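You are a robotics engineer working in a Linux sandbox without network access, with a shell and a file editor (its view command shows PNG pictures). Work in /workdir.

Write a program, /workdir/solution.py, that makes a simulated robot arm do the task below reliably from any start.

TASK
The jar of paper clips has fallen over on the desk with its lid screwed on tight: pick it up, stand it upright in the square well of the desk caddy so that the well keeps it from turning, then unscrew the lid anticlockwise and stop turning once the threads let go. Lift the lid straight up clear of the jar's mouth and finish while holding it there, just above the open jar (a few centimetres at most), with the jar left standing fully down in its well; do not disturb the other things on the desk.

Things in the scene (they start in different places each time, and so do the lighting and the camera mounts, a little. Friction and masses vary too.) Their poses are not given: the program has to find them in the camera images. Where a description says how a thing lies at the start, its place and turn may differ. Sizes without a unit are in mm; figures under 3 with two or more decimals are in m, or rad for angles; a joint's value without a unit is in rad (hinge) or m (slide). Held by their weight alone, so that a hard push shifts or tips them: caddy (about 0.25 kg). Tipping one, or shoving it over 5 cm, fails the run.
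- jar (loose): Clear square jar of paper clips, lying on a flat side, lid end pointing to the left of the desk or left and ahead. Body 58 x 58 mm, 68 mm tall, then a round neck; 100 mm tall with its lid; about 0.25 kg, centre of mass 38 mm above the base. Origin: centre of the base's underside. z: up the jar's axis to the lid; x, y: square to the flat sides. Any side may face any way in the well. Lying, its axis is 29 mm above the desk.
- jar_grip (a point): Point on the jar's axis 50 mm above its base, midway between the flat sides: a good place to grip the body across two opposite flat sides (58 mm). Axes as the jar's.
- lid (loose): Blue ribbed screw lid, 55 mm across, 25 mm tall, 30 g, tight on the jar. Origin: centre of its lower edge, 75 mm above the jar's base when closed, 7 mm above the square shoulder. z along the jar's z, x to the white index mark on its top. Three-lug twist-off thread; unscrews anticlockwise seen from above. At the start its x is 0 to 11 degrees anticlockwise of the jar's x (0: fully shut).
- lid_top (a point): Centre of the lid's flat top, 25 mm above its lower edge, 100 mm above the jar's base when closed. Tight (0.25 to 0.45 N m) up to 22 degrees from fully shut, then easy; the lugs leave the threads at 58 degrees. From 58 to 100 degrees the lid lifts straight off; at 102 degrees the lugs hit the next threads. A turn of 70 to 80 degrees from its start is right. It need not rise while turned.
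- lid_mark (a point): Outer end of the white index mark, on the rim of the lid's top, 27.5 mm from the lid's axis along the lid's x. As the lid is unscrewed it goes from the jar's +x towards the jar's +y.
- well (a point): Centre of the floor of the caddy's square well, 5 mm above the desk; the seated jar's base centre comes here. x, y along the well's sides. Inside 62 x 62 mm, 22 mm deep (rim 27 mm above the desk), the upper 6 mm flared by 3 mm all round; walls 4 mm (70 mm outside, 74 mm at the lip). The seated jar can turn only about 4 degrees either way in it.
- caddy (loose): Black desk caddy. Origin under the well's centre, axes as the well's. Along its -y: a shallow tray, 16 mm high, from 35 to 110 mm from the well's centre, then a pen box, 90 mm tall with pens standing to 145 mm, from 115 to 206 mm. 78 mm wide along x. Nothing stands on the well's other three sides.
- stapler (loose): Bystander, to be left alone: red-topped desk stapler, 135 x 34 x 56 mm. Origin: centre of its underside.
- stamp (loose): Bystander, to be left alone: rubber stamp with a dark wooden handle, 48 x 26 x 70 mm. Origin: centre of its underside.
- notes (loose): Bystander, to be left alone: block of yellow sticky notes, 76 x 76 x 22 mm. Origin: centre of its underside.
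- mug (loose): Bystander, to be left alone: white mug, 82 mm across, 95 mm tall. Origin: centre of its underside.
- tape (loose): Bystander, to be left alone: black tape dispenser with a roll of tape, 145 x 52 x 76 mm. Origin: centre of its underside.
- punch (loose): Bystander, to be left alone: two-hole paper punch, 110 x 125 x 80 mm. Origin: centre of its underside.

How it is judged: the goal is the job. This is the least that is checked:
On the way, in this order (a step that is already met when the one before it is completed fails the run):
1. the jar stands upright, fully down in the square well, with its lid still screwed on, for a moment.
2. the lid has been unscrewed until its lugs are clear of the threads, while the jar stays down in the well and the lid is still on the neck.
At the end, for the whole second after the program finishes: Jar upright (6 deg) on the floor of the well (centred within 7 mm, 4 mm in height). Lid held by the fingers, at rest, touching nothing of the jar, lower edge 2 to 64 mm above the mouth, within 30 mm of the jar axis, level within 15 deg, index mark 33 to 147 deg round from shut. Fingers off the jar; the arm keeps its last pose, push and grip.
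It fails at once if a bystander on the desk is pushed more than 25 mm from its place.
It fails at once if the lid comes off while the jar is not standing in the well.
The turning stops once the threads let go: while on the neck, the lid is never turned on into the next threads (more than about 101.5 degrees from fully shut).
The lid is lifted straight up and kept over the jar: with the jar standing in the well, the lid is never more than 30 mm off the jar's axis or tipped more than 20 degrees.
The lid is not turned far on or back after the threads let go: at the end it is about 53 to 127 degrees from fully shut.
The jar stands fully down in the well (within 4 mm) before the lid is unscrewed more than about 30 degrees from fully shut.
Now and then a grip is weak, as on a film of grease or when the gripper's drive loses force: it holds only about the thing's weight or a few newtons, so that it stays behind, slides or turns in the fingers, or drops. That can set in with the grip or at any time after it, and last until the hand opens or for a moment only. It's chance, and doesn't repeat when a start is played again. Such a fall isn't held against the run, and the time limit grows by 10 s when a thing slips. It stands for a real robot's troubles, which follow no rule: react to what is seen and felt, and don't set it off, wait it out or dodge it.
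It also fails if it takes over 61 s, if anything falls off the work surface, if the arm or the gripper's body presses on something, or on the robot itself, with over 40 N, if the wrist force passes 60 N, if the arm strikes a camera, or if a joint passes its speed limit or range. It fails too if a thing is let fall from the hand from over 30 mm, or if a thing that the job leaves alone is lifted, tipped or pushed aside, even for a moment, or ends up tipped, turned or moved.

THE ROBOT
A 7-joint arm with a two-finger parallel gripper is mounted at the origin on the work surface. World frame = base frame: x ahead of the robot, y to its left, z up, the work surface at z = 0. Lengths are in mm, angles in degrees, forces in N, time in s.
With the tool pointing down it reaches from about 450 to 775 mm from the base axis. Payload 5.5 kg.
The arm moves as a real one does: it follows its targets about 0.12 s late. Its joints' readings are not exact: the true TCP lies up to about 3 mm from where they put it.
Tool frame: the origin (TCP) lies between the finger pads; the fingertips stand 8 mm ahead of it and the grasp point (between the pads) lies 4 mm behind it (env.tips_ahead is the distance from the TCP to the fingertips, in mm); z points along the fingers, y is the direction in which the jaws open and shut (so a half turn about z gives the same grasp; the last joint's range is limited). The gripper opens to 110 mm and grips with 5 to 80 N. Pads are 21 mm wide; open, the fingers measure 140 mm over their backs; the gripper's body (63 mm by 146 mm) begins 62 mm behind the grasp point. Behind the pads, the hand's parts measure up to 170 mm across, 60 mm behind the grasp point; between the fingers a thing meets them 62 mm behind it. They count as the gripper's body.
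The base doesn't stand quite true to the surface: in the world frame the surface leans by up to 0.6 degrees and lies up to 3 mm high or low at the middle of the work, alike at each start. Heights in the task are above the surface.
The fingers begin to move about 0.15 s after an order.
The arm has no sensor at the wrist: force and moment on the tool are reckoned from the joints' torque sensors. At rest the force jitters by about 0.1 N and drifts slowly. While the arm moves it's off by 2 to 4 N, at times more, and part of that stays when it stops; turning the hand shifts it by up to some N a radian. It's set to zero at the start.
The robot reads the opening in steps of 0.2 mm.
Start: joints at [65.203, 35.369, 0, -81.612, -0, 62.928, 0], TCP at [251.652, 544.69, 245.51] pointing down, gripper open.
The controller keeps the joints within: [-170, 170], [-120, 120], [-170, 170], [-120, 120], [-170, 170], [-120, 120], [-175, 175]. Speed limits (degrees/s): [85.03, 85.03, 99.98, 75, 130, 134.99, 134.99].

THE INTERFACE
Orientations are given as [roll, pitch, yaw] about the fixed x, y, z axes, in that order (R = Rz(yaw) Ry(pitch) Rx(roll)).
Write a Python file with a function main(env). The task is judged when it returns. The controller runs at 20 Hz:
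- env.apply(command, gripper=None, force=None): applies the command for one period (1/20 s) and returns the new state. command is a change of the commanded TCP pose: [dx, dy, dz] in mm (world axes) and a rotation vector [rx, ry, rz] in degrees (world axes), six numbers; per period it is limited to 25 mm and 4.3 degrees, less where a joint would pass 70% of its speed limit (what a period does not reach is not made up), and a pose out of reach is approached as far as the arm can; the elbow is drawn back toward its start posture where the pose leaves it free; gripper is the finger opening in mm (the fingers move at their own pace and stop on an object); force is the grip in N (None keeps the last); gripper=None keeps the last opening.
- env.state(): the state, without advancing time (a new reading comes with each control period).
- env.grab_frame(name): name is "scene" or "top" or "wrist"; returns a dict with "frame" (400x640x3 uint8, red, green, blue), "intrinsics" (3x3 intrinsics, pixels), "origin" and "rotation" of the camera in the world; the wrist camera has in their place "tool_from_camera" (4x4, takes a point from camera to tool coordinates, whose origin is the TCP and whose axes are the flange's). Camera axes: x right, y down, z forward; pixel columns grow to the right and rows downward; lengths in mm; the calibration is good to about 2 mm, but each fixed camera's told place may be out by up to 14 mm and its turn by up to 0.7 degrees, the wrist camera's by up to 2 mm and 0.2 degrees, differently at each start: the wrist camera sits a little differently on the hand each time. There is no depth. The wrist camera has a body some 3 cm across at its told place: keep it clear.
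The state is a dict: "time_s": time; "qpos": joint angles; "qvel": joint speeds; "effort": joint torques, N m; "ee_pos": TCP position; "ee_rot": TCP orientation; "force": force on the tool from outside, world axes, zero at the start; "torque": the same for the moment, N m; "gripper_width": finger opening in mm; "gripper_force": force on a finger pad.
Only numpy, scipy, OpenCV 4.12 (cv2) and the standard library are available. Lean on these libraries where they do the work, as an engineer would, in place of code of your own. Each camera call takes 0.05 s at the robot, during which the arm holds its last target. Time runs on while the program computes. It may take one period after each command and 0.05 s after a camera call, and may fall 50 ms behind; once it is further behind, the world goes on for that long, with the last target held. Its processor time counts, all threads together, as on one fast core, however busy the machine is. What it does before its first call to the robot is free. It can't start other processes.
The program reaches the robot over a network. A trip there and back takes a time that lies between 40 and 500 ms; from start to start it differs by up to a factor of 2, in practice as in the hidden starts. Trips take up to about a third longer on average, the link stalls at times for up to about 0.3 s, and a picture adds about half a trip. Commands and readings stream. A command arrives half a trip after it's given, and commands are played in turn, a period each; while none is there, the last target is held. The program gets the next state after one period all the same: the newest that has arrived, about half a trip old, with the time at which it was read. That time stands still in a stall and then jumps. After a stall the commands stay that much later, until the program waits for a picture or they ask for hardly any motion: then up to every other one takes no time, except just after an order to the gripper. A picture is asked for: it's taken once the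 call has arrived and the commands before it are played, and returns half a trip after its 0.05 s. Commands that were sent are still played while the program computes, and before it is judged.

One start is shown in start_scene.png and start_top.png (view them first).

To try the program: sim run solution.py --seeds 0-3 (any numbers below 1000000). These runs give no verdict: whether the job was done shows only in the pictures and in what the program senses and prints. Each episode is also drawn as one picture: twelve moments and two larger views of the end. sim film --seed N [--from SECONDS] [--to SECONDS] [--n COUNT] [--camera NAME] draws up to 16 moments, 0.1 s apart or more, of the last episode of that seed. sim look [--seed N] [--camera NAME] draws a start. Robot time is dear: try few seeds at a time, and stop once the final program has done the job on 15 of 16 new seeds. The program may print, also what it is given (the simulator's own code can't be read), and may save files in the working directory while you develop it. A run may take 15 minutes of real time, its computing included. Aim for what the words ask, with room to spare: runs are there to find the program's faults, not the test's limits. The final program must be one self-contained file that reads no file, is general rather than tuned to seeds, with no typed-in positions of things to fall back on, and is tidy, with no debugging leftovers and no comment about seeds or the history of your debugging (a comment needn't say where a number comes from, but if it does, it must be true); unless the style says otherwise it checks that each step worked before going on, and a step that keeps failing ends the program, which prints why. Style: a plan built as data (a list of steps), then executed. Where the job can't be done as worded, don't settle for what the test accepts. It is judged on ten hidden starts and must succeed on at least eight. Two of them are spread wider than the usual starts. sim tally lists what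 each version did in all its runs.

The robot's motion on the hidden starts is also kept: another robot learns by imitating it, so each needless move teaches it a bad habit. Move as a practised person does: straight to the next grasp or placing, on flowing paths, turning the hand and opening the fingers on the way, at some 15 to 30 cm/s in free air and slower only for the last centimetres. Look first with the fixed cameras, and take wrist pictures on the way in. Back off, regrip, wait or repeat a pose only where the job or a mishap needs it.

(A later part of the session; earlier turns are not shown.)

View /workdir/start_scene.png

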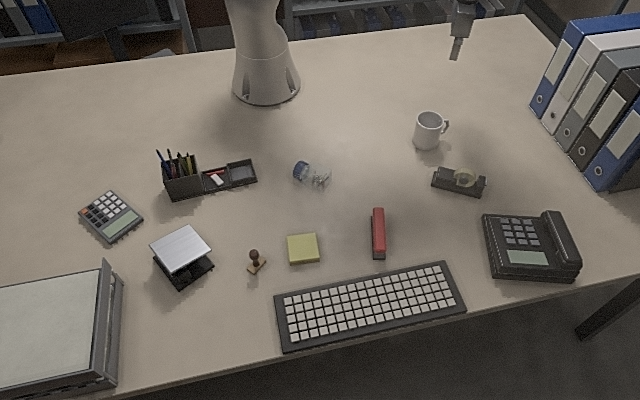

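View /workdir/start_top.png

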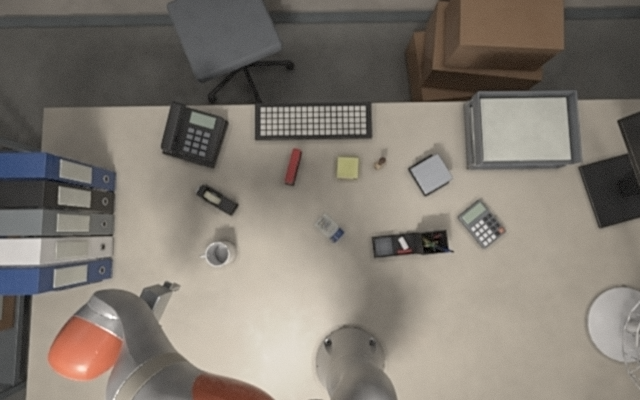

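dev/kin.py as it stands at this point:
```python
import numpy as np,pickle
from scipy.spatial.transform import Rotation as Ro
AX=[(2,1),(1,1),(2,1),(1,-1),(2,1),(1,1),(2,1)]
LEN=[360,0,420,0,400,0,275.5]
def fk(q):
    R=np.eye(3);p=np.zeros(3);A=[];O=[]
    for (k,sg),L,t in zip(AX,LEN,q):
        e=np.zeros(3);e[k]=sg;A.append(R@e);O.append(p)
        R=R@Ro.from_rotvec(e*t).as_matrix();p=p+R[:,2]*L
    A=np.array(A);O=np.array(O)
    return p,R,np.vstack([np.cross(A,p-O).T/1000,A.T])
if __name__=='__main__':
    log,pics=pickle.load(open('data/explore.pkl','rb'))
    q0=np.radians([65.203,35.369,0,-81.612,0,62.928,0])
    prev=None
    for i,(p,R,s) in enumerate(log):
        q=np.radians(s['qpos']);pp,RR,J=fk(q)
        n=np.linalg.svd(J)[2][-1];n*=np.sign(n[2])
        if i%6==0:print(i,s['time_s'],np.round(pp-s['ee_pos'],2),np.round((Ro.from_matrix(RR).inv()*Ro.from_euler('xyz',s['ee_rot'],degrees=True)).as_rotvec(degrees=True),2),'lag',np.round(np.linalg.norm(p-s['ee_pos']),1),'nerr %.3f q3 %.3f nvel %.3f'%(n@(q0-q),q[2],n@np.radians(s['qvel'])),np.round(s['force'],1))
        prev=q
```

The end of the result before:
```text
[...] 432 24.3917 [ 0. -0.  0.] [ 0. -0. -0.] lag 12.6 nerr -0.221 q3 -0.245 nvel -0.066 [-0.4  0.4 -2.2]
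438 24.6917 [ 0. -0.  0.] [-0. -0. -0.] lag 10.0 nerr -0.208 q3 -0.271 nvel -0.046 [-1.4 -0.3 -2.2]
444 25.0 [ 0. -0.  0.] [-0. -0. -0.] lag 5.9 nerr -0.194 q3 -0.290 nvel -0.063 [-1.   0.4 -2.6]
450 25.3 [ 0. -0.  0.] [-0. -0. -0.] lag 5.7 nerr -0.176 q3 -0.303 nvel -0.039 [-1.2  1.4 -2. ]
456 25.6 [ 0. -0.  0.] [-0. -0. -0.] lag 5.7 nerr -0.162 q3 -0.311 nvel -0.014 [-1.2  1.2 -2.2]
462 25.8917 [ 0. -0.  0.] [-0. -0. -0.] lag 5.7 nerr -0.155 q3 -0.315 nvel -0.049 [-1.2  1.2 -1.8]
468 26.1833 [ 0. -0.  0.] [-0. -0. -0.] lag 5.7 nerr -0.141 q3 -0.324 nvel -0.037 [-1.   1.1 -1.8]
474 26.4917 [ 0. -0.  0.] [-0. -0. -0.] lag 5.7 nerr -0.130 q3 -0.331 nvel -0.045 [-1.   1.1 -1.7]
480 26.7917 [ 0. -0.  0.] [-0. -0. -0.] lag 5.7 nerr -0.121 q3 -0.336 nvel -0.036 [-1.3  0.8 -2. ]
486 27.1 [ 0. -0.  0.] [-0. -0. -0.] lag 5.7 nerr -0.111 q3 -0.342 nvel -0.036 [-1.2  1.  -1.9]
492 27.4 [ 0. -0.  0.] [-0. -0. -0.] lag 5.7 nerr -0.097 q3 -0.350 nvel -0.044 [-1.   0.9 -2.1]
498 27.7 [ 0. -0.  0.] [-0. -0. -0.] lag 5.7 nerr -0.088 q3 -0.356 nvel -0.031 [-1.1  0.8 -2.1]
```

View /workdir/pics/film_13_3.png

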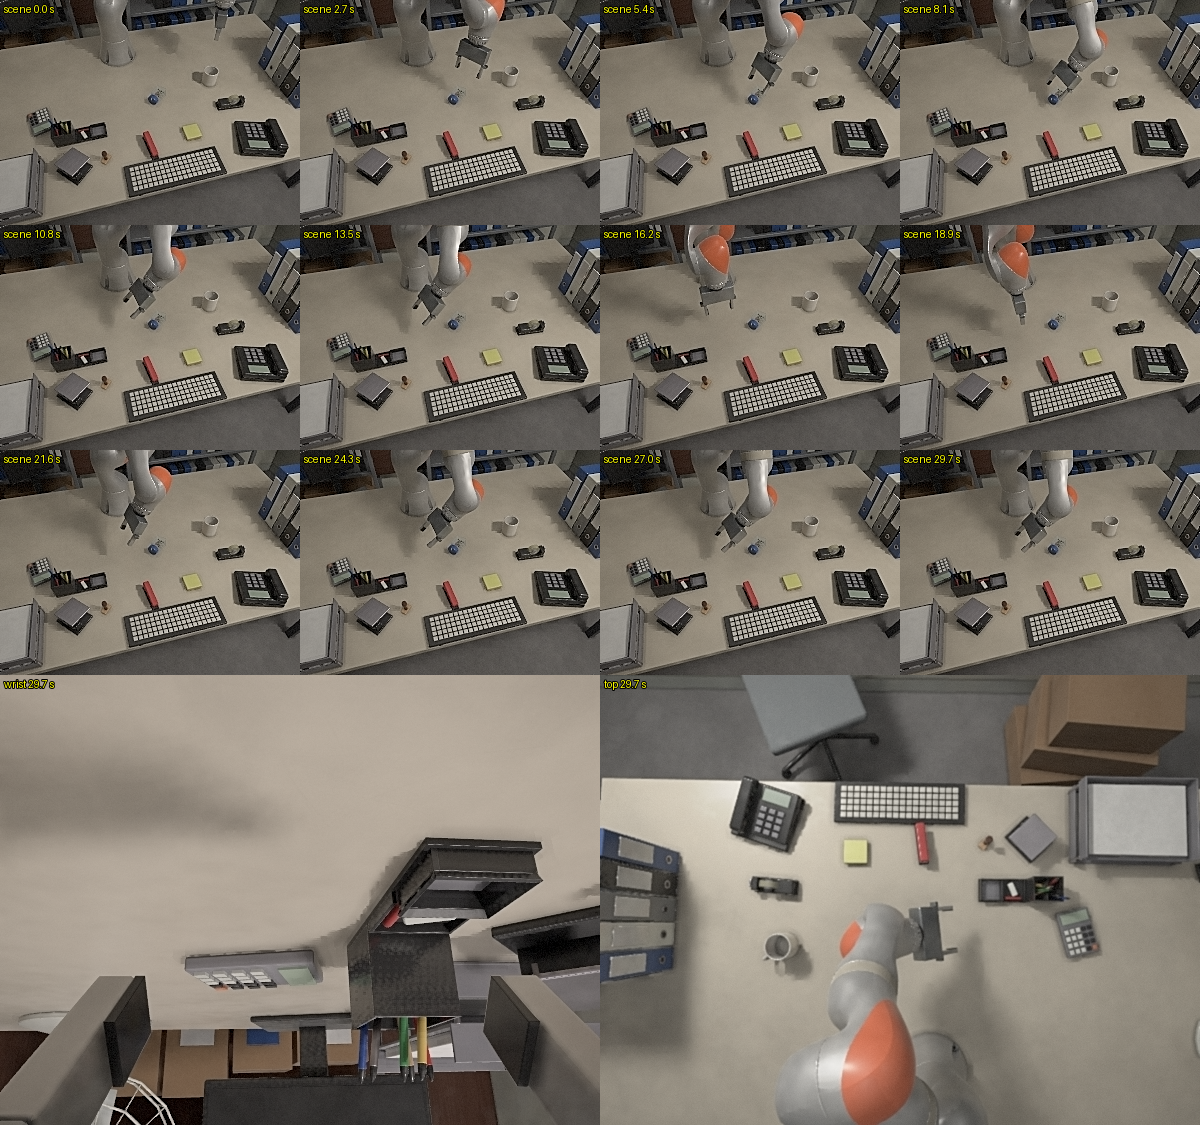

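```bash
cd /workdir; cat > dev/fitnull.py <<'E'
from kin import *
log,pics=pickle.load(open('data/explore.pkl','rb'))
q0=np.radians([65.203,35.369,0,-81.612,0,62.928,0])
X=[];Y=[]
for i in range(3,len(log)-4):
    a,b,c=log[i-3][2],log[i][2],log[i+3][2]
    if abs(c['time_s']-a['time_s']-.3)>.03: continue
    q=np.radians(b['qpos']);J=fk(q)[2];n=np.linalg.svd(J)[2][-1];n*=np.sign(n[2])
    X.append(n*(q0-q));Y.append(n@np.radians(c['qpos']-a['qpos'])/(c['time_s']-a['time_s']))
X=np.array(X);Y=np.array(Y)
w=np.linalg.lstsq(X,Y,rcond=None)[0];print(w,np.std(Y-X@w),np.std(Y))
for c in ([2,4],[0,2,4],[2,4,6],[1,2,3,4,5]):
    w=np.linalg.lstsq(X[:,c],Y,rcond=None)[0];print(c,w,np.std(Y-X[:,c]@w))
print(np.round(np.c_[Y,X[:,c]@w][::15].T,3))
E
PYTHONPATH=dev python3 dev/fitnull.py;  python3 - <<'E'
import pickle,cv2,numpy as np
log,pics=pickle.load(open('/workdir/data/explore.pkl','rb'))
def z(i,x,y,w,h,k):return cv2.resize(pics[i][0]['frame'][y:y+h,x:x+w,::-1],None,fx=k,fy=k,interpolation=cv2.INTER_CUBIC)
g=lambda im:(255*(im/255.)**.6).astype(np.uint8)
cv2.imwrite('/workdir/pics/e.png',np.vstack([np.hstack([z(0,290,200,200,200,4),g(z(3,80,0,200,200,4))]),np.hstack([z(4,0,80,200,200,4),g(z(7,370,110,200,200,4))])]))
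E
```

View /workdir/pics/e.png

```text
[-7.05264949e-02  4.51011372e-01  5.46263958e-01  2.69436744e-15
  5.56758140e-01  5.05142872e-01  3.53627923e-03] 0.014973330559110362 0.0895564076954196
[2, 4] [0.45570626 0.3322333 ] 0.022475409882153023
[0, 2, 4] [-0.07373467  0.54004063  0.454291  ] 0.017201943601013896
[2, 4, 6] [ 0.38861919  0.31880916 -0.029058  ] 0.020676459833805567
[1, 2, 3, 4, 5] [ 3.68177310e-01  4.59573315e-01 -2.54023450e-15  4.56462251e-01
  6.43161023e-01] 0.019953568330722704
[[ 0.001  0.033  0.1    0.146  0.185  0.161  0.11   0.081  0.064  0.056
   0.054  0.043  0.032  0.024  0.009 -0.006 -0.06  -0.051 -0.103 -0.141
  -0.154 -0.145 -0.1   -0.096 -0.064 -0.073 -0.058 -0.02  -0.036 -0.041]
 [ 0.     0.029  0.079  0.128  0.15   0.129  0.089  0.068  0.054  0.049
   0.06   0.06   0.048  0.039  0.026 -0.024 -0.102 -0.09  -0.117 -0.16
  -0.164 -0.127 -0.096 -0.09  -0.085 -0.063 -0.047 -0.039 -0.033 -0.027]]
```

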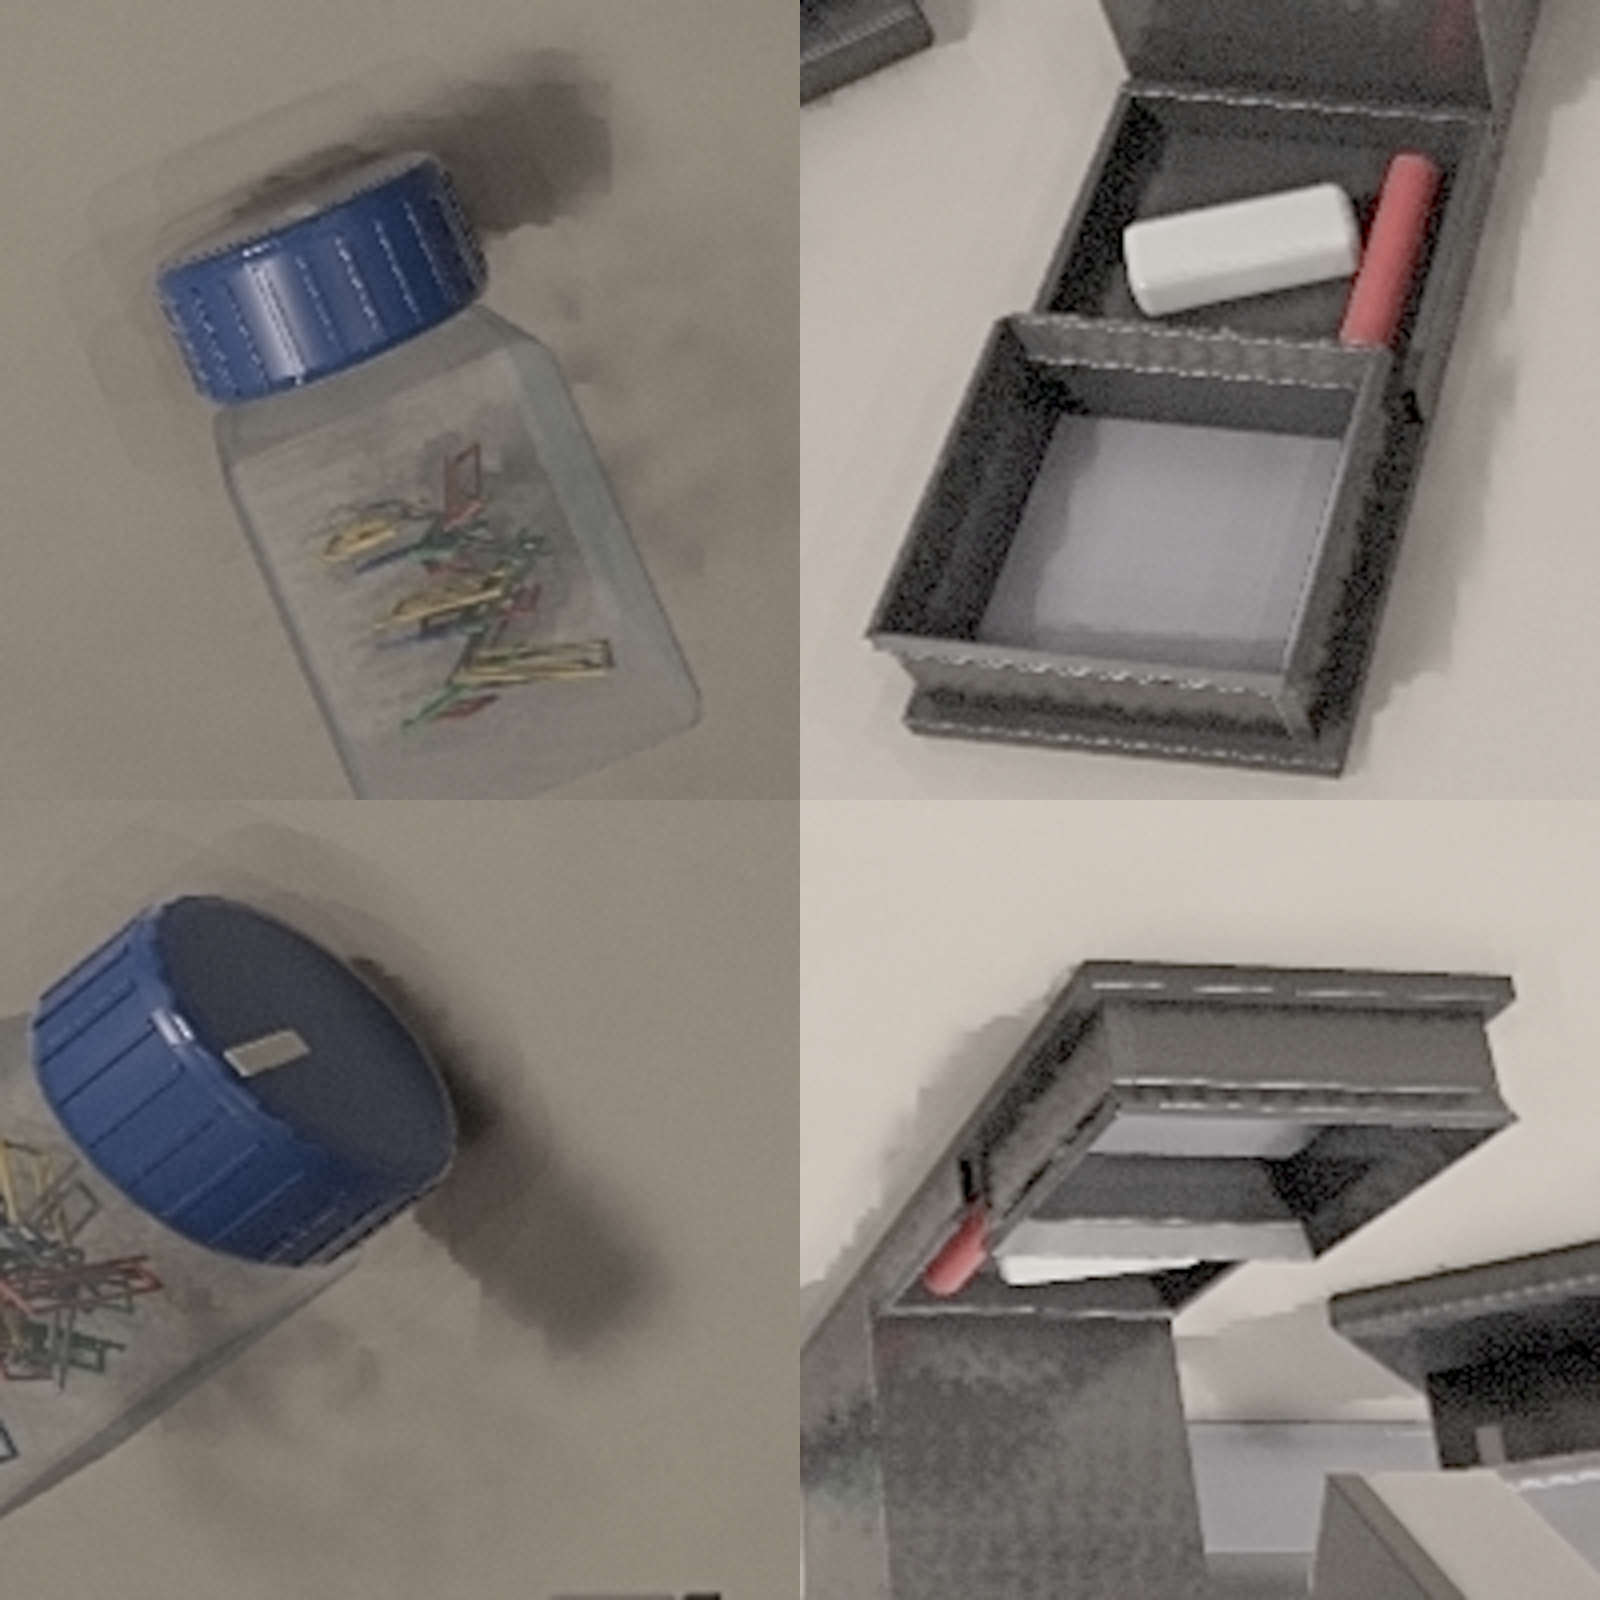

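```bash
cd /workdir; cat > dev/feat.py <<'E'
import numpy as np,pickle,cv2
out=[]
for k in (0,1,6,10):
    im=pickle.load(open(f'data/start{k}.pkl','rb'))['top']['frame'].astype(np.float32)[100:330,120:540]
    b=cv2.GaussianBlur(im,(0,0),1.0)
    ch=b/(b.sum(2,keepdims=True)+10)
    d=np.median(ch.reshape(-1,3),0); r=b/d
    cool=(r[...,2]-r[...,0])/(r.mean(2)+30); gr=(r[...,1]-r[...,0])/(r.mean(2)+30)
    f=lambda x,s:cv2.cvtColor(np.clip(128+x*s,0,255).astype(np.uint8),cv2.COLOR_GRAY2BGR)
    out.append(np.hstack([im[...,::-1].astype(np.uint8),f(cool,800),f(gr,1200)]))
cv2.imwrite('pics/e.png',cv2.resize(np.vstack(out),None,fx=1.5,fy=1.5))
E
python3 dev/feat.py
cat > dev/simctl.py <<'E'
from kin import *
log,pics=pickle.load(open('data/explore.pkl','rb'))
q0=np.radians([65.203,35.369,0,-81.612,0,62.928,0])
for k,W,wr in ((.025,[0,1,1,1,1,1,0],1),(.03,[0,1,1,1,1,1,0],1),(.02,[0,1,1,1,1,1,0],1),(.025,[0,0,1,0,1,0,0],1),(.025,[0,1,1,1,0,0,0],1),(.04,[0,1,1,1,1,1,0],1)):
    q=q0.copy();E=[]
    for i,(p,R,s) in enumerate(log[:-3]):
        for it in range(2):
            pp,RR,J=fk(q);e=np.r_[(p-pp)/1000,Ro.from_matrix(R@RR.T).as_rotvec()];P=np.linalg.pinv(J)
            q=q+P@e+(np.eye(7)-P@J)@(k*np.array(W)*(q0-q))*(it==0)
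        E.append(np.degrees(q[2])-log[i+3][2]['qpos'][2])
    print(k,W,np.round(E[::25],1))
E
PYTHONPATH=dev python3 dev/simctl.py
```

View /workdir/pics/e.png

```text
0.025 [0, 1, 1, 1, 1, 1, 0] [ 0.  -0.4 -0.8 -1.3 -1.6 -1.3 -1.2 -0.8 -0.2 -0.  -0.2 -0.5 -2.  -3.3
 -3.  -3.5 -2.6 -2.4 -1.7 -1.8 -1.5]
0.03 [0, 1, 1, 1, 1, 1, 0] [ 0.  -0.2  0.2  0.6  0.5  0.6  0.5  1.   1.5  1.4  0.8 -0.6 -2.8 -4.7
 -5.1 -5.9 -5.1 -4.5 -3.6 -3.4 -2.8]
0.02 [0, 1, 1, 1, 1, 1, 0] [ 0.  -0.6 -1.9 -3.4 -4.1 -3.7 -3.6 -3.3 -2.6 -2.2 -1.7 -0.8 -1.4 -1.9
 -0.7 -0.5  0.5  0.5  0.8  0.5  0.6]
0.025 [0, 0, 1, 0, 1, 0, 0] [ 0.  -0.4 -0.6 -1.1 -1.7 -2.6 -3.6 -3.8 -3.6 -4.2 -4.6 -3.9 -4.7 -5.7
 -5.3 -6.  -5.2 -4.7 -4.7 -5.7 -6.2]
0.025 [0, 1, 1, 1, 0, 0, 0] [ 0.  -0.3 -0.3 -0.5  0.3  3.5  6.9 10.6 13.1 15.4 15.1 11.5  8.4  6.2
  6.6  7.3 11.1 13.7 16.4 18.2 20. ]
0.04 [0, 1, 1, 1, 1, 1, 0] [ 0.   0.3  2.2  3.8  3.8  3.3  2.7  3.3  3.5  3.   1.7 -1.5 -4.6 -7.4
 -8.6 -9.7 -8.6 -7.3 -5.8 -5.2 -4.3]
```

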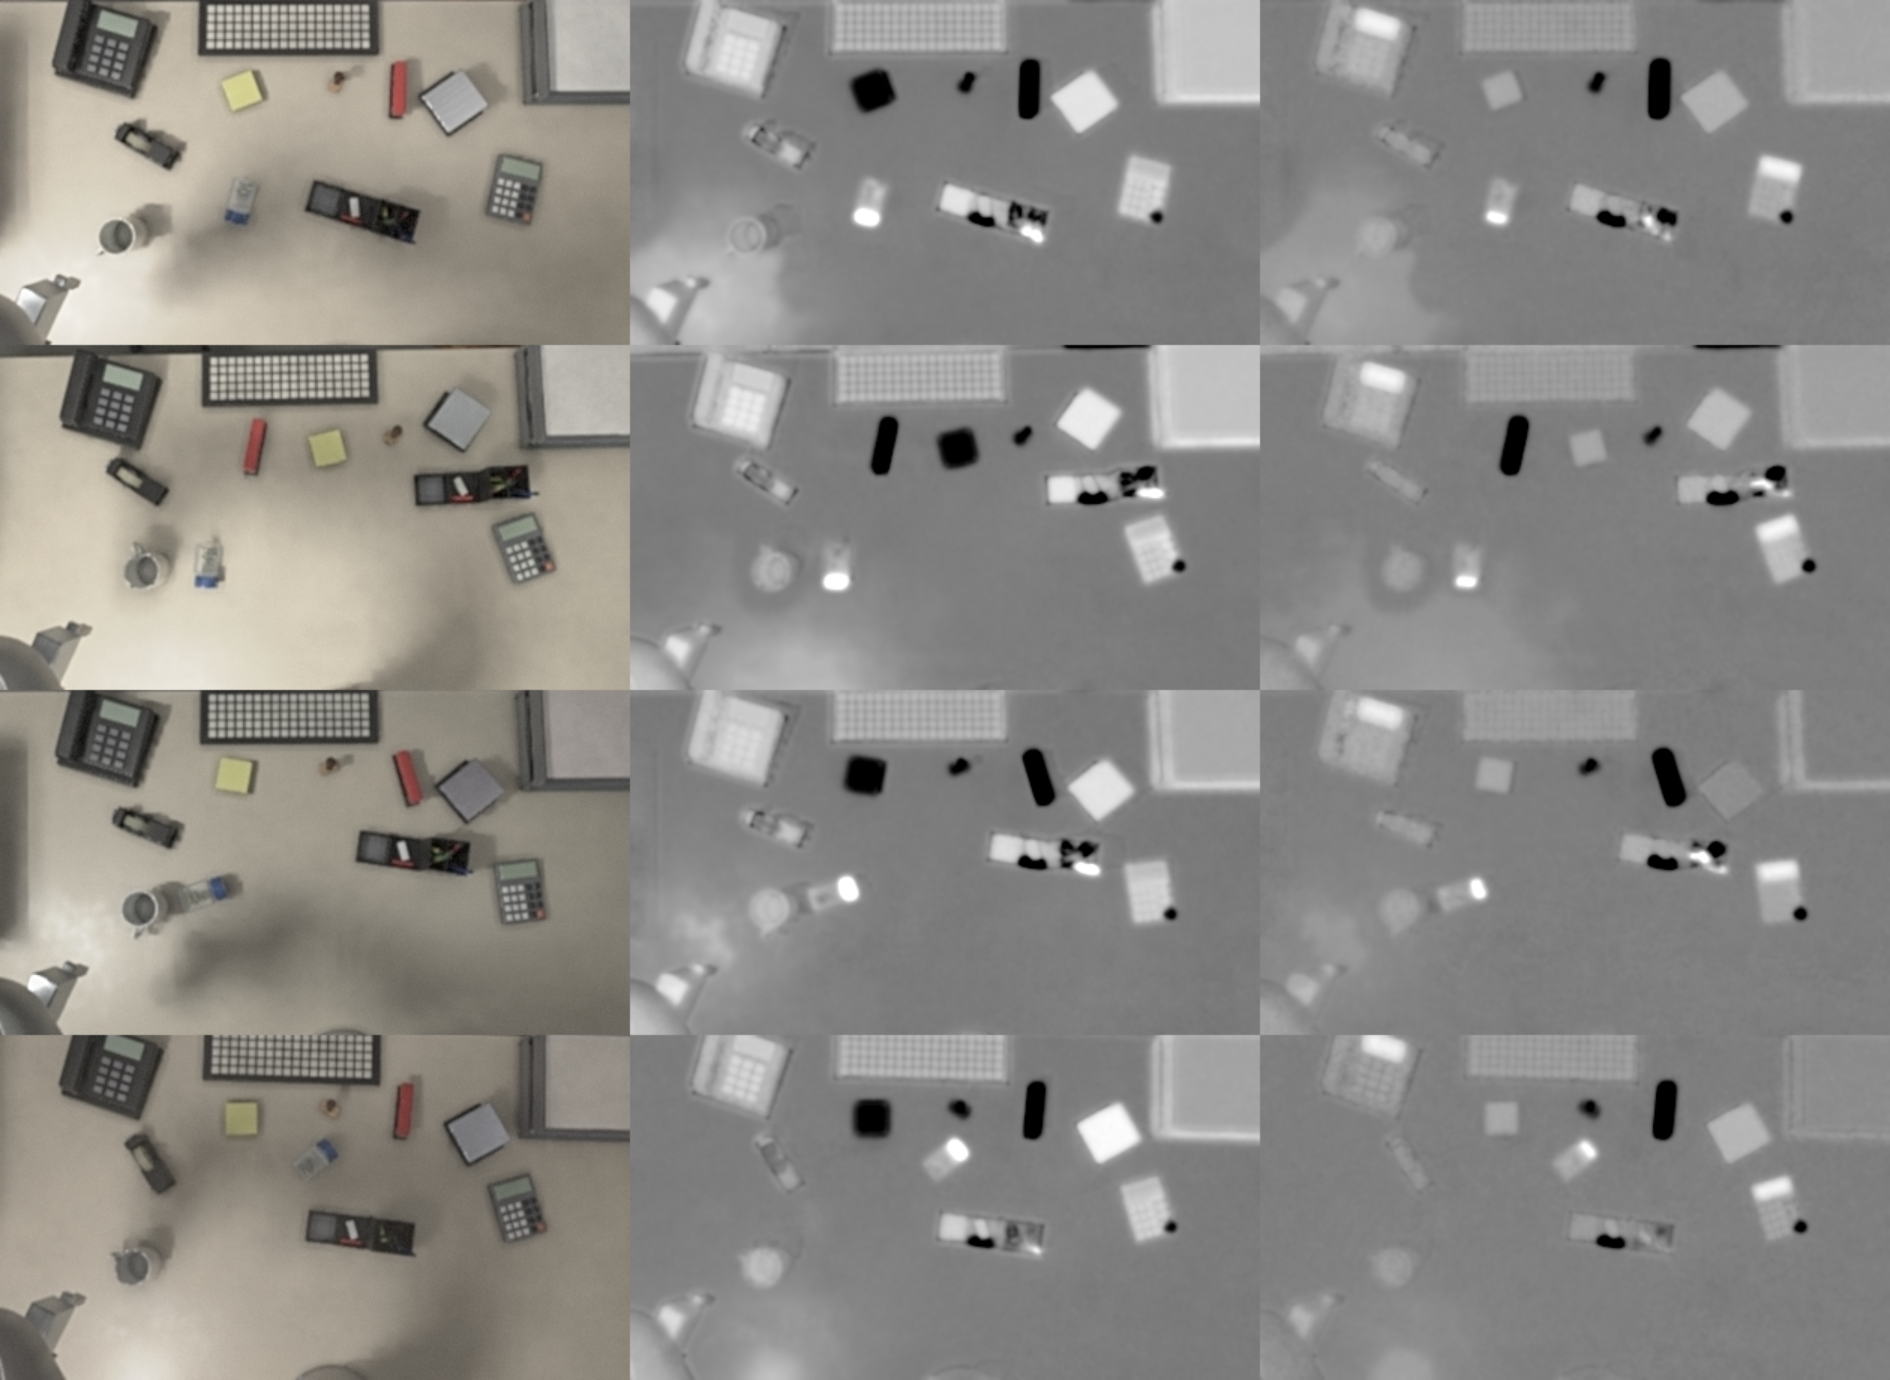

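```bash
cd /workdir; cat > dev/p1_head.py <<'E'
"""Stand the fallen jar in the caddy's well, unscrew its lid and hold the lid above it.

Lengths are in mm and angles in degrees. The jaws' axis stays level throughout, so the
hand, the jar and the caddy all have poses of the form (x, y, z, yaw, tilt), whose frame
is Rz(yaw) Ry(tilt). At tilt 0 the jar is upright and the hand points straight down,
with the wrist camera on its +x side.

The job is the list of steps made by build_plan(), which execute() carries out.
"""
from collections import Counter, namedtuple
from itertools import product

import cv2
import numpy as np
from scipy.ndimage import gaussian_filter1d, uniform_filter1d
from scipy.optimize import least_squares
from scipy.spatial.transform import Rotation

cv2.setNumThreads(1)


class Setback(Exception):
    """A step did not work; the message says why."""


# ---------------------------------------------------------------- geometry

def frame(pose):
    """Rotation matrix of a pose, or of an array of poses."""
    pose = np.asarray(pose, float)
    turns = Rotation.from_euler("ZY", pose[..., 3:].reshape(-1, 2), degrees=True)
    return turns.as_matrix().reshape(pose.shape[:-1] + (3, 3))


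def placed(pose, points):
    """World coordinates of points given in a pose's frame."""
    return np.asarray(points, float) @ frame(pose).T + pose[:3]


def moved(pose, x=0.0, y=0.0, z=0.0, yaw=0.0, tilt=0.0):
    return np.asarray(pose, float) + (x, y, z, yaw, tilt)


def pose_with(local, world, yaw, tilt):
    """The pose of this yaw and tilt whose point `local` lies at `world`."""
    pose = np.array([0.0, 0.0, 0.0, yaw, tilt])
    pose[:3] = world - frame(pose) @ local
    return pose


def wrap(angle, period=360.0):
    return (angle + period / 2) % period - period / 2


def box(xs, ys, zs):
    return np.array(list(product(xs, ys, zs)), float)


def ring(radius, z, count=40):
    a = np.linspace(0, 2 * np.pi, count, endpoint=False)
    return np.c_[radius * np.cos(a), radius * np.sin(a), np.full(count, z)]


JAR_WIDTH, LID_WIDTH = 58.0, 55.0
LID_BOTTOM, LID_TOP = 75.0, 100.0
LID_MIDDLE = np.array([0.0, 0.0, (LID_BOTTOM + LID_TOP) / 2])
JAR_MIDDLE = np.array([0.0, 0.0, LID_TOP / 2])
WELL_FLOOR, WELL_RIM = 5.0, 27.0

# Shapes are unions of convex parts, each given by its corners.
LID = np.vstack([ring(27.5, LID_BOTTOM), ring(27.5, LID_TOP - 1), ring(26.5, LID_TOP)])
BODY = np.vstack([box((-29, 29), (-26, 26), (1, 67)), box((-26, 26), (-29, 29), (1, 67))])
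PEN_BOX = box((-39, 39), (-206, -115), (0, 90))
CADDY = [box((-39, 39), (-206, 39), (0, 4)),
         box((-35, 35), (-35, 35), (4, 21)),
         np.vstack([box((-34, 34), (-34, 34), (21,)), box((-37, 37), (-37, 37), (WELL_RIM,))]),
         box((-39, 39), (-112, -35), (0, 16)),
         PEN_BOX]
PENS = box((-50, 50), (-215, -120), (90, 145))


def fingers(opening):
    """The two fingers in the hand's frame."""
    half = opening / 2
    return [box((-13, 13), (side * half, side * (half + 16)), (-8, 66)) for side in (-1, 1)]


E
cat > dev/p2_vision.py <<'E'
# ---------------------------------------------------------------- vision

class View:
    """A picture with its camera's pose. Colours are scaled so that the desk is about 1."""

    def __init__(self, shot, rotation, origin):
        self.intrinsics = np.asarray(shot["intrinsics"], float)
        self.rotation, self.origin = rotation, np.asarray(origin, float)
        rgb = shot["frame"].astype(np.float32)
        self.size = rgb.shape[:2]
        sample = rgb[::8, ::8].reshape(-1, 3)
        brightness = sample.sum(1)
        rgb /= np.median(sample[brightness >= np.median(brightness)], axis=0)
        red, green, blue = cv2.split(cv2.GaussianBlur(rgb, (0, 0), 0.8))
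        self.red = red
        self.light = (red + green + blue) / 3
        self.blue = blue - red
        self.tint = self.blue / (self.light + 0.15)
        self.redness = (red - green) / (self.light + 0.15)

    def project(self, points):
        p = (points - self.origin) @ self.rotation @ self.intrinsics.T
        return p[..., :2] / np.maximum(p[..., 2:], 1.0)

    def ground(self, pixel, z):
        """Where a pixel's ray meets the level z."""
        ray = self.rotation @ np.linalg.solve(self.intrinsics, [pixel[0], pixel[1], 1.0])
        return self.origin + ray * (z - self.origin[2]) / ray[2]

    def silhouette(self, parts, grow=0):
        """Mask of the pixels that convex parts cover, widened by `grow` pixels."""
        mask = np.zeros(self.size, np.uint8)
        for part in parts:
            hull = cv2.convexHull(np.round(self.project(part) * 8).astype(np.int32))
            cv2.fillConvexPoly(mask, hull, 1, shift=3)
            if grow:
                cv2.polylines(mask, [hull], True, 1, 2 * grow, shift=3)
        return mask


def sample(image, pixels, outside=0.0):
    """An image's values at a two-dimensional array of pixel positions."""
    return cv2.remap(image, pixels.astype(np.float32), None, cv2.INTER_LINEAR,
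                     borderValue=outside)


def outline(view, part, pose, spacing):
    """Points (in the part's frame), pixels and outward normals along a part's silhouette."""
    pixels = view.project(placed(pose, part))
    start = cv2.convexHull(pixels.astype(np.float32), returnPoints=False)[:, 0]
    end = np.roll(start, -1)
    sides = pixels[end] - pixels[start]
    lengths = np.linalg.norm(sides, axis=1) + 1e-9
    reached = np.cumsum(lengths)
    along = np.arange(spacing / 2, min(reached[-1], 4000), spacing)
    side = np.searchsorted(reached, along)
    left = ((reached[side] - along) / lengths[side])[:, None]
    points = left * part[start[side]] + (1 - left) * part[end[side]]
    normals = sides[side, ::-1] * (1, -1) / lengths[side, None]
    return points, view.project(placed(pose, points)), normals


def fit_outline(view, parts, guess, spread, reaches, hidden=()):
    """Refine a pose until a shape's silhouette lies on edges of the picture.

    parts lists (corners, image, least step, parts that cover it): the image falls by at
    least that step on leaving the part. spread is the guess's uncertainty, and reaches
    are the search distances in pixels of successive rounds. Returns the pose and the
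    share of the visible outline that an edge supports.
    """
    pose, support = np.array(guess, float), 0.0
    blocked = view.silhouette(hidden, grow=4)
    spacing = np.clip(view.intrinsics[0, 0] * 2.5 / np.linalg.norm(guess[:3] - view.origin), 1.5, 5)
    for reach in reaches:
        offsets = np.arange(-reach - 1, reach + 1.1, 0.5)
        found, visible = [], 0
        for part, image, least, covers in parts:
            points, pixels, normals = outline(view, part, pose, spacing)
            mask = blocked | view.silhouette([placed(pose, c) for c in covers])
            clear = sample(mask, (pixels + 2.5 * normals)[None], outside=1)[0] == 0
            if not clear.any():
                continue
            points, pixels, normals = points[clear], pixels[clear], normals[clear]
            visible += len(points)
            profile = sample(image, pixels[:, None] + offsets[:, None] * normals[:, None], np.nan)
            fall = np.nan_to_num(gaussian_filter1d(profile, 1.5, axis=1, order=1)) * -8
            peak = 1 + np.argmax(fall[:, 1:-1], axis=1)
            before, top, after = (fall[np.arange(len(peak)), peak + k] for k in (-1, 0, 1))
            shift = offsets[peak] + 0.25 * (after - before) / (2 * top - before - after + 1e-6)
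            good = (top > least) & (top >= before) & (top >= after)
            found.append(np.c_[points, pixels + shift[:, None] * normals, normals][good])
        if sum(map(len, found)) < 12:
            return pose, 0.0
        points, edges, normals = np.split(np.vstack(found), [3, 5], axis=1)

        def misfit(change):
            gaps = ((view.project(placed(guess + change * spread, points)) - edges) * normals).sum(1)
            return np.r_[gaps, change]

        scale = max(0.7, reach / 4)
        result = least_squares(misfit, (pose - guess) / spread, loss="cauchy", f_scale=scale,
                               max_nfev=8)
        pose = guess + result.x * spread
        support = np.sum(np.abs(result.fun[:-5]) < 1.5) / visible
    return pose, support


def fit_jar(view, guess, spread, reaches, hidden=()):
    parts = [(LID, view.blue, 0.06, []), (BODY, view.tint, 0.012, [LID])]
    return fit_outline(view, parts, guess, np.array(spread, float), reaches, hidden)


def fit_lid(view, guess, spread, reaches):
    return fit_outline(view, [(LID, view.blue, 0.06, [])], guess, np.array(spread, float), reaches)


def fit_caddy(view, guess, spread, reaches, hidden=()):
    dark = -np.log(view.light + 0.2)
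    parts = [(part, dark, 0.2, [c for c in CADDY if c is not part]) for part in CADDY]
    hidden = [*hidden, placed(guess, PENS)]
    return fit_outline(view, parts, guess, np.array(spread, float), reaches, hidden)


def contrast(view, image, part, pose, cover=None):
    """How much higher an image is just inside a part's silhouette than just outside it."""
    points, pixels, normals = outline(view, part, pose, 2.0)
    step = view.intrinsics[0, 0] * 7 / np.linalg.norm(pose[:3] - view.origin)
    inner, outer = sample(image, np.stack([pixels - step * normals, pixels + step * normals]), np.nan)
    return np.nan_to_num(inner - outer).mean()


def find_jar(view, desk):
    """The resting pose of the jar that best explains a blue blob, or None."""
    blue = (view.tint > 0.4).astype(np.uint8)
    count, _, stats, centres = cv2.connectedComponentsWithStats(blue)
    lid_image, body_image = np.clip(view.tint - 0.2, 0, 0.3) / 0.3, np.clip(view.tint, -0.1, 0.1) / 0.1
    rests = [(yaw, 90, JAR_WIDTH / 2) for yaw in range(0, 360, 10)]
    rests += [(yaw, 0, LID_MIDDLE[2]) for yaw in range(0, 90, 15)]
    best, best_score = None, 0.7
    for k in range(1, count):
        spot = view.ground(centres[k], desk + JAR_WIDTH / 2)
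        area = stats[k, cv2.CC_STAT_AREA] * (np.linalg.norm(spot - view.origin) / view.intrinsics[0, 0]) ** 2
        if not (700 < area < 5500 and 280 < np.hypot(*spot[:2]) < 850 and spot[0] > 0):
            continue
        for yaw, tilt, height in rests:
            pose = pose_with(LID_MIDDLE, view.ground(centres[k], desk + height), yaw, tilt)
            score = contrast(view, lid_image, LID, pose) + contrast(view, body_image, BODY, pose)
            if score > best_score:
                best, best_score = pose, score
    return best, best_score


class DeskGrid:
    """Square cells over the part of the desk that the arm can reach."""
    CELL = 4.0
    CORNER = np.array([200.0, -720.0])
    SHAPE = (180, 360)

    @classmethod
    def warp(cls, view, image, z):
        """An image laid out on the grid as if everything in it were at level z."""
        cells = np.moveaxis(np.indices(cls.SHAPE), 0, -1) * cls.CELL + cls.CORNER
        return sample(image, view.project(np.dstack([cells, np.full(cls.SHAPE, z)])))


def darkness(view):
    return np.clip((0.62 - view.light) / 0.25, 0, 1)


def find_caddy(top, scene):
    """Find the caddy as a dark bar from above; its tall pen box tells the ends apart."""
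    dark = DeskGrid.warp(top, darkness(top), 20.0)
    u, v = (np.indices((81, 81)) - 40) * DeskGrid.CELL
    matches = []
    for yaw in range(0, 180, 5):
        c, s = np.cos(np.radians(yaw)), np.sin(np.radians(yaw))
        margin = np.maximum(np.abs(c * u + s * v) - 39, np.abs(c * v - s * u) - 126)
        inside, border = margin < 0, (margin > 4) & (margin < 24)
        kernel = (inside / inside.sum() - border / border.sum()).astype(np.float32)
        _, score, _, (col, row) = cv2.minMaxLoc(cv2.filter2D(dark, -1, kernel))
        matches.append((score, yaw, row, col))
    score, yaw, row, col = max(matches)
    if score < 0.4:
        raise Setback("the caddy is not to be seen")
    middle = np.r_[DeskGrid.CORNER + DeskGrid.CELL * np.array([row, col]), 0.0]
    ends = [pose_with(np.array([0, -87.0, 0]), middle, wrap(yaw + turn), 0) for turn in (0, 180)]
    seen = darkness(scene)

    def pen_box_score(pose):
        tall = scene.silhouette([placed(pose, PEN_BOX)])
        low = scene.silhouette([placed(pose, part) for part in CADDY[:-1]])
        return seen[tall > low].mean()

    guess = max(ends, key=pen_box_score)
    return fit_caddy(top, guess, (10, 10, 0.01, 4, 0.01), (5, 3, 2))[0], score, [pen_box_score(e) for e in ends]


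def mark_angle(view, lid):
    """World direction of the white mark on an upright lid."""
    angles = np.arange(0, 360, 1.0)
    spokes = np.stack([np.cos(np.radians(angles)), np.sin(np.radians(angles)), 0 * angles], -1)
    points = placed(lid, (0, 0, LID_TOP)) + spokes[:, None] * np.arange(11, 23.0)[:, None]
    red = np.ma.masked_invalid(sample(view.red, view.project(points), np.nan)).mean(1)
    red = red.filled(np.ma.median(red))
    ridge = gaussian_filter1d(red, 5, mode="wrap") - gaussian_filter1d(red, 20, mode="wrap")
    if ridge.max() < 0.08:
        raise Setback("the lid's mark is not to be seen")
    return angles[ridge.argmax()]


class Obstacles:
    """Distances to what stands on the desk, from the top camera's picture."""
    LEVELS = (25.0, 58.0, 80.0, 100.0, 148.0)

    def __init__(self, top, jar, caddy, desk_shift=(0.0, 0.0)):
        tint = top.tint - (cv2.medianBlur(np.clip(top.tint * 500 + 128, 0, 255).astype(np.uint8), 71) - 128.0) / 500
        edges = cv2.Canny(np.clip(top.light * 180, 0, 255).astype(np.uint8), 40, 80)
        near_edge = cv2.dilate(edges, np.ones((9, 9), np.uint8)) > 0
        things = (((np.abs(tint) > 0.03) & near_edge) | (top.light < 0.42)).astype(np.uint8)
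        things[top.silhouette([placed(jar, LID), placed(jar, BODY)], grow=4) > 0] = 0
        things[top.silhouette([placed(caddy, p) for p in CADDY + [PENS]], grow=3) > 0] = 0
        things = cv2.morphologyEx(things, cv2.MORPH_OPEN, np.ones((3, 3), np.uint8))
        heights = np.zeros(top.size, np.float32)
        for contour in cv2.findContours(things, cv2.RETR_EXTERNAL, cv2.CHAIN_APPROX_SIMPLE)[0]:
            blob = cv2.drawContours(np.zeros_like(things), [contour], 0, 1, -1)
            area = np.count_nonzero(blob)
            if area < 30:
                continue
            stapler = area > 180 and cv2.mean(top.redness, blob)[0] > 0.2
            notes = area > 250 and not stapler and cv2.mean(top.tint, blob)[0] < -0.12
            heights[blob > 0] = 25 if notes else 58 if stapler else 100
        standing = DeskGrid.warp(top, heights, 0.0)
        self.distances = []
        for level in self.LEVELS:
            solid = (np.minimum(standing, DeskGrid.warp(top, heights, level)) > level - 5).astype(np.uint8)
            for part in CADDY + [PENS]:
                if part[:, 2].max() > level - 12:
                    cells = (placed(caddy, part)[:, :2] - DeskGrid.CORNER) / DeskGrid.CELL
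                    cv2.fillConvexPoly(solid, cv2.convexHull(np.round(cells[:, ::-1]).astype(np.int32)), 1)
            self.distances.append(cv2.distanceTransform(1 - solid, cv2.DIST_L2, 5) * DeskGrid.CELL)
        self.shift = np.zeros(2)

    def clearance(self, points):
        cells = np.round((points[..., :2] - self.shift - DeskGrid.CORNER) / DeskGrid.CELL).astype(int)
        row, col = (np.clip(cells[..., k], 0, DeskGrid.SHAPE[k] - 1) for k in (0, 1))
        gaps = [np.hypot(distance[row, col], np.maximum(points[..., 2] - level, 0))
                for level, distance in zip(self.LEVELS, self.distances)]
        return np.min(gaps, axis=0)


E
cat > dev/tv.py <<'E'
import pickle,time,glob
exec(open('dev/p1_head.py').read()+open('dev/p2_vision.py').read())
np.set_printoptions(precision=1,suppress=True,linewidth=200)
def fixed(f): return View(f,Rotation.from_euler('xyz',f['rotation'],degrees=True).as_matrix(),f['origin'])
def wrist(f,s):
    R=Rotation.from_euler('xyz',s['ee_rot'],degrees=True).as_matrix();T=np.array(f['tool_from_camera'])
    return View(f,R@T[:3,:3],s['ee_pos']+R@T[:3,3])
def draw(im,v,parts,col,k=1):
    for p in parts:
        h=cv2.convexHull(np.round(((v.project(p)+.5)*k-.5)*8).astype(np.int32));cv2.polylines(im,[h],True,col,1,cv2.LINE_AA,3)
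if __name__=='__main__':
    out=[]
    for k in range(12):
        d=pickle.load(open(f'data/start{k}.pkl','rb'));t=time.time()
        top,sc=fixed(d['top']),fixed(d['scene']);t1=time.time()
        c,s,ps=find_caddy(top,sc);t2=time.time()
        j,js=find_jar(top,0);j2,sup=fit_jar(top,j,(8,8,.01,10,.01),(3,2));t3=time.time()
        ob=Obstacles(top,j2,c);t4=time.time()
        print(k,c,'%.2f'%s,np.round(ps,2).tolist(),j,'%.2f'%js,j2,'%.2f'%sup,find_jar(sc,0),np.diff([t,t1,t2,t3,t4])*1000)
        im=np.ascontiguousarray(DeskGrid.warp(top,d['top']['frame'][...,::-1].copy(),0));im=cv2.resize(im,None,fx=2,fy=2)
        for D,col in zip(ob.distances,[(0,255,0),(0,255,255),(0,128,255),(0,0,255),(255,0,255)]):
            cs=cv2.findContours(cv2.resize((D==0).astype(np.uint8),None,fx=2,fy=2),cv2.RETR_LIST,1)[0];cv2.drawContours(im,cs,-1,col,1)
        for p in (LID,BODY):
            cells=(placed(j2,p)[:,:2]-DeskGrid.CORNER)/2;cv2.polylines(im,[cv2.convexHull(cells[:,::-1].astype(np.int32))],True,(255,0,0))
        out.append(im[::-1,::-1][:,40:660])
    cv2.imwrite('pics/e.png',np.vstack([np.hstack(out[i:i+3]) for i in range(0,12,3)]))
E
python3 dev/tv.py
```

View /workdir/pics/e.png

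```text
Traceback (most recent call last):
  File "/workdir/dev/tv.py", line 17, in <module>
    j,js=find_jar(top,0);j2,sup=fit_jar(top,j,(8,8,.01,10,.01),(3,2));t3=time.time()
                                ~~~~~~~^^^^^^^^^^^^^^^^^^^^^^^^^^^^^^
  File "<string>", line 197, in fit_jar
  File "<string>", line 160, in fit_outline
TypeError: 'NoneType' object is not subscriptable
```

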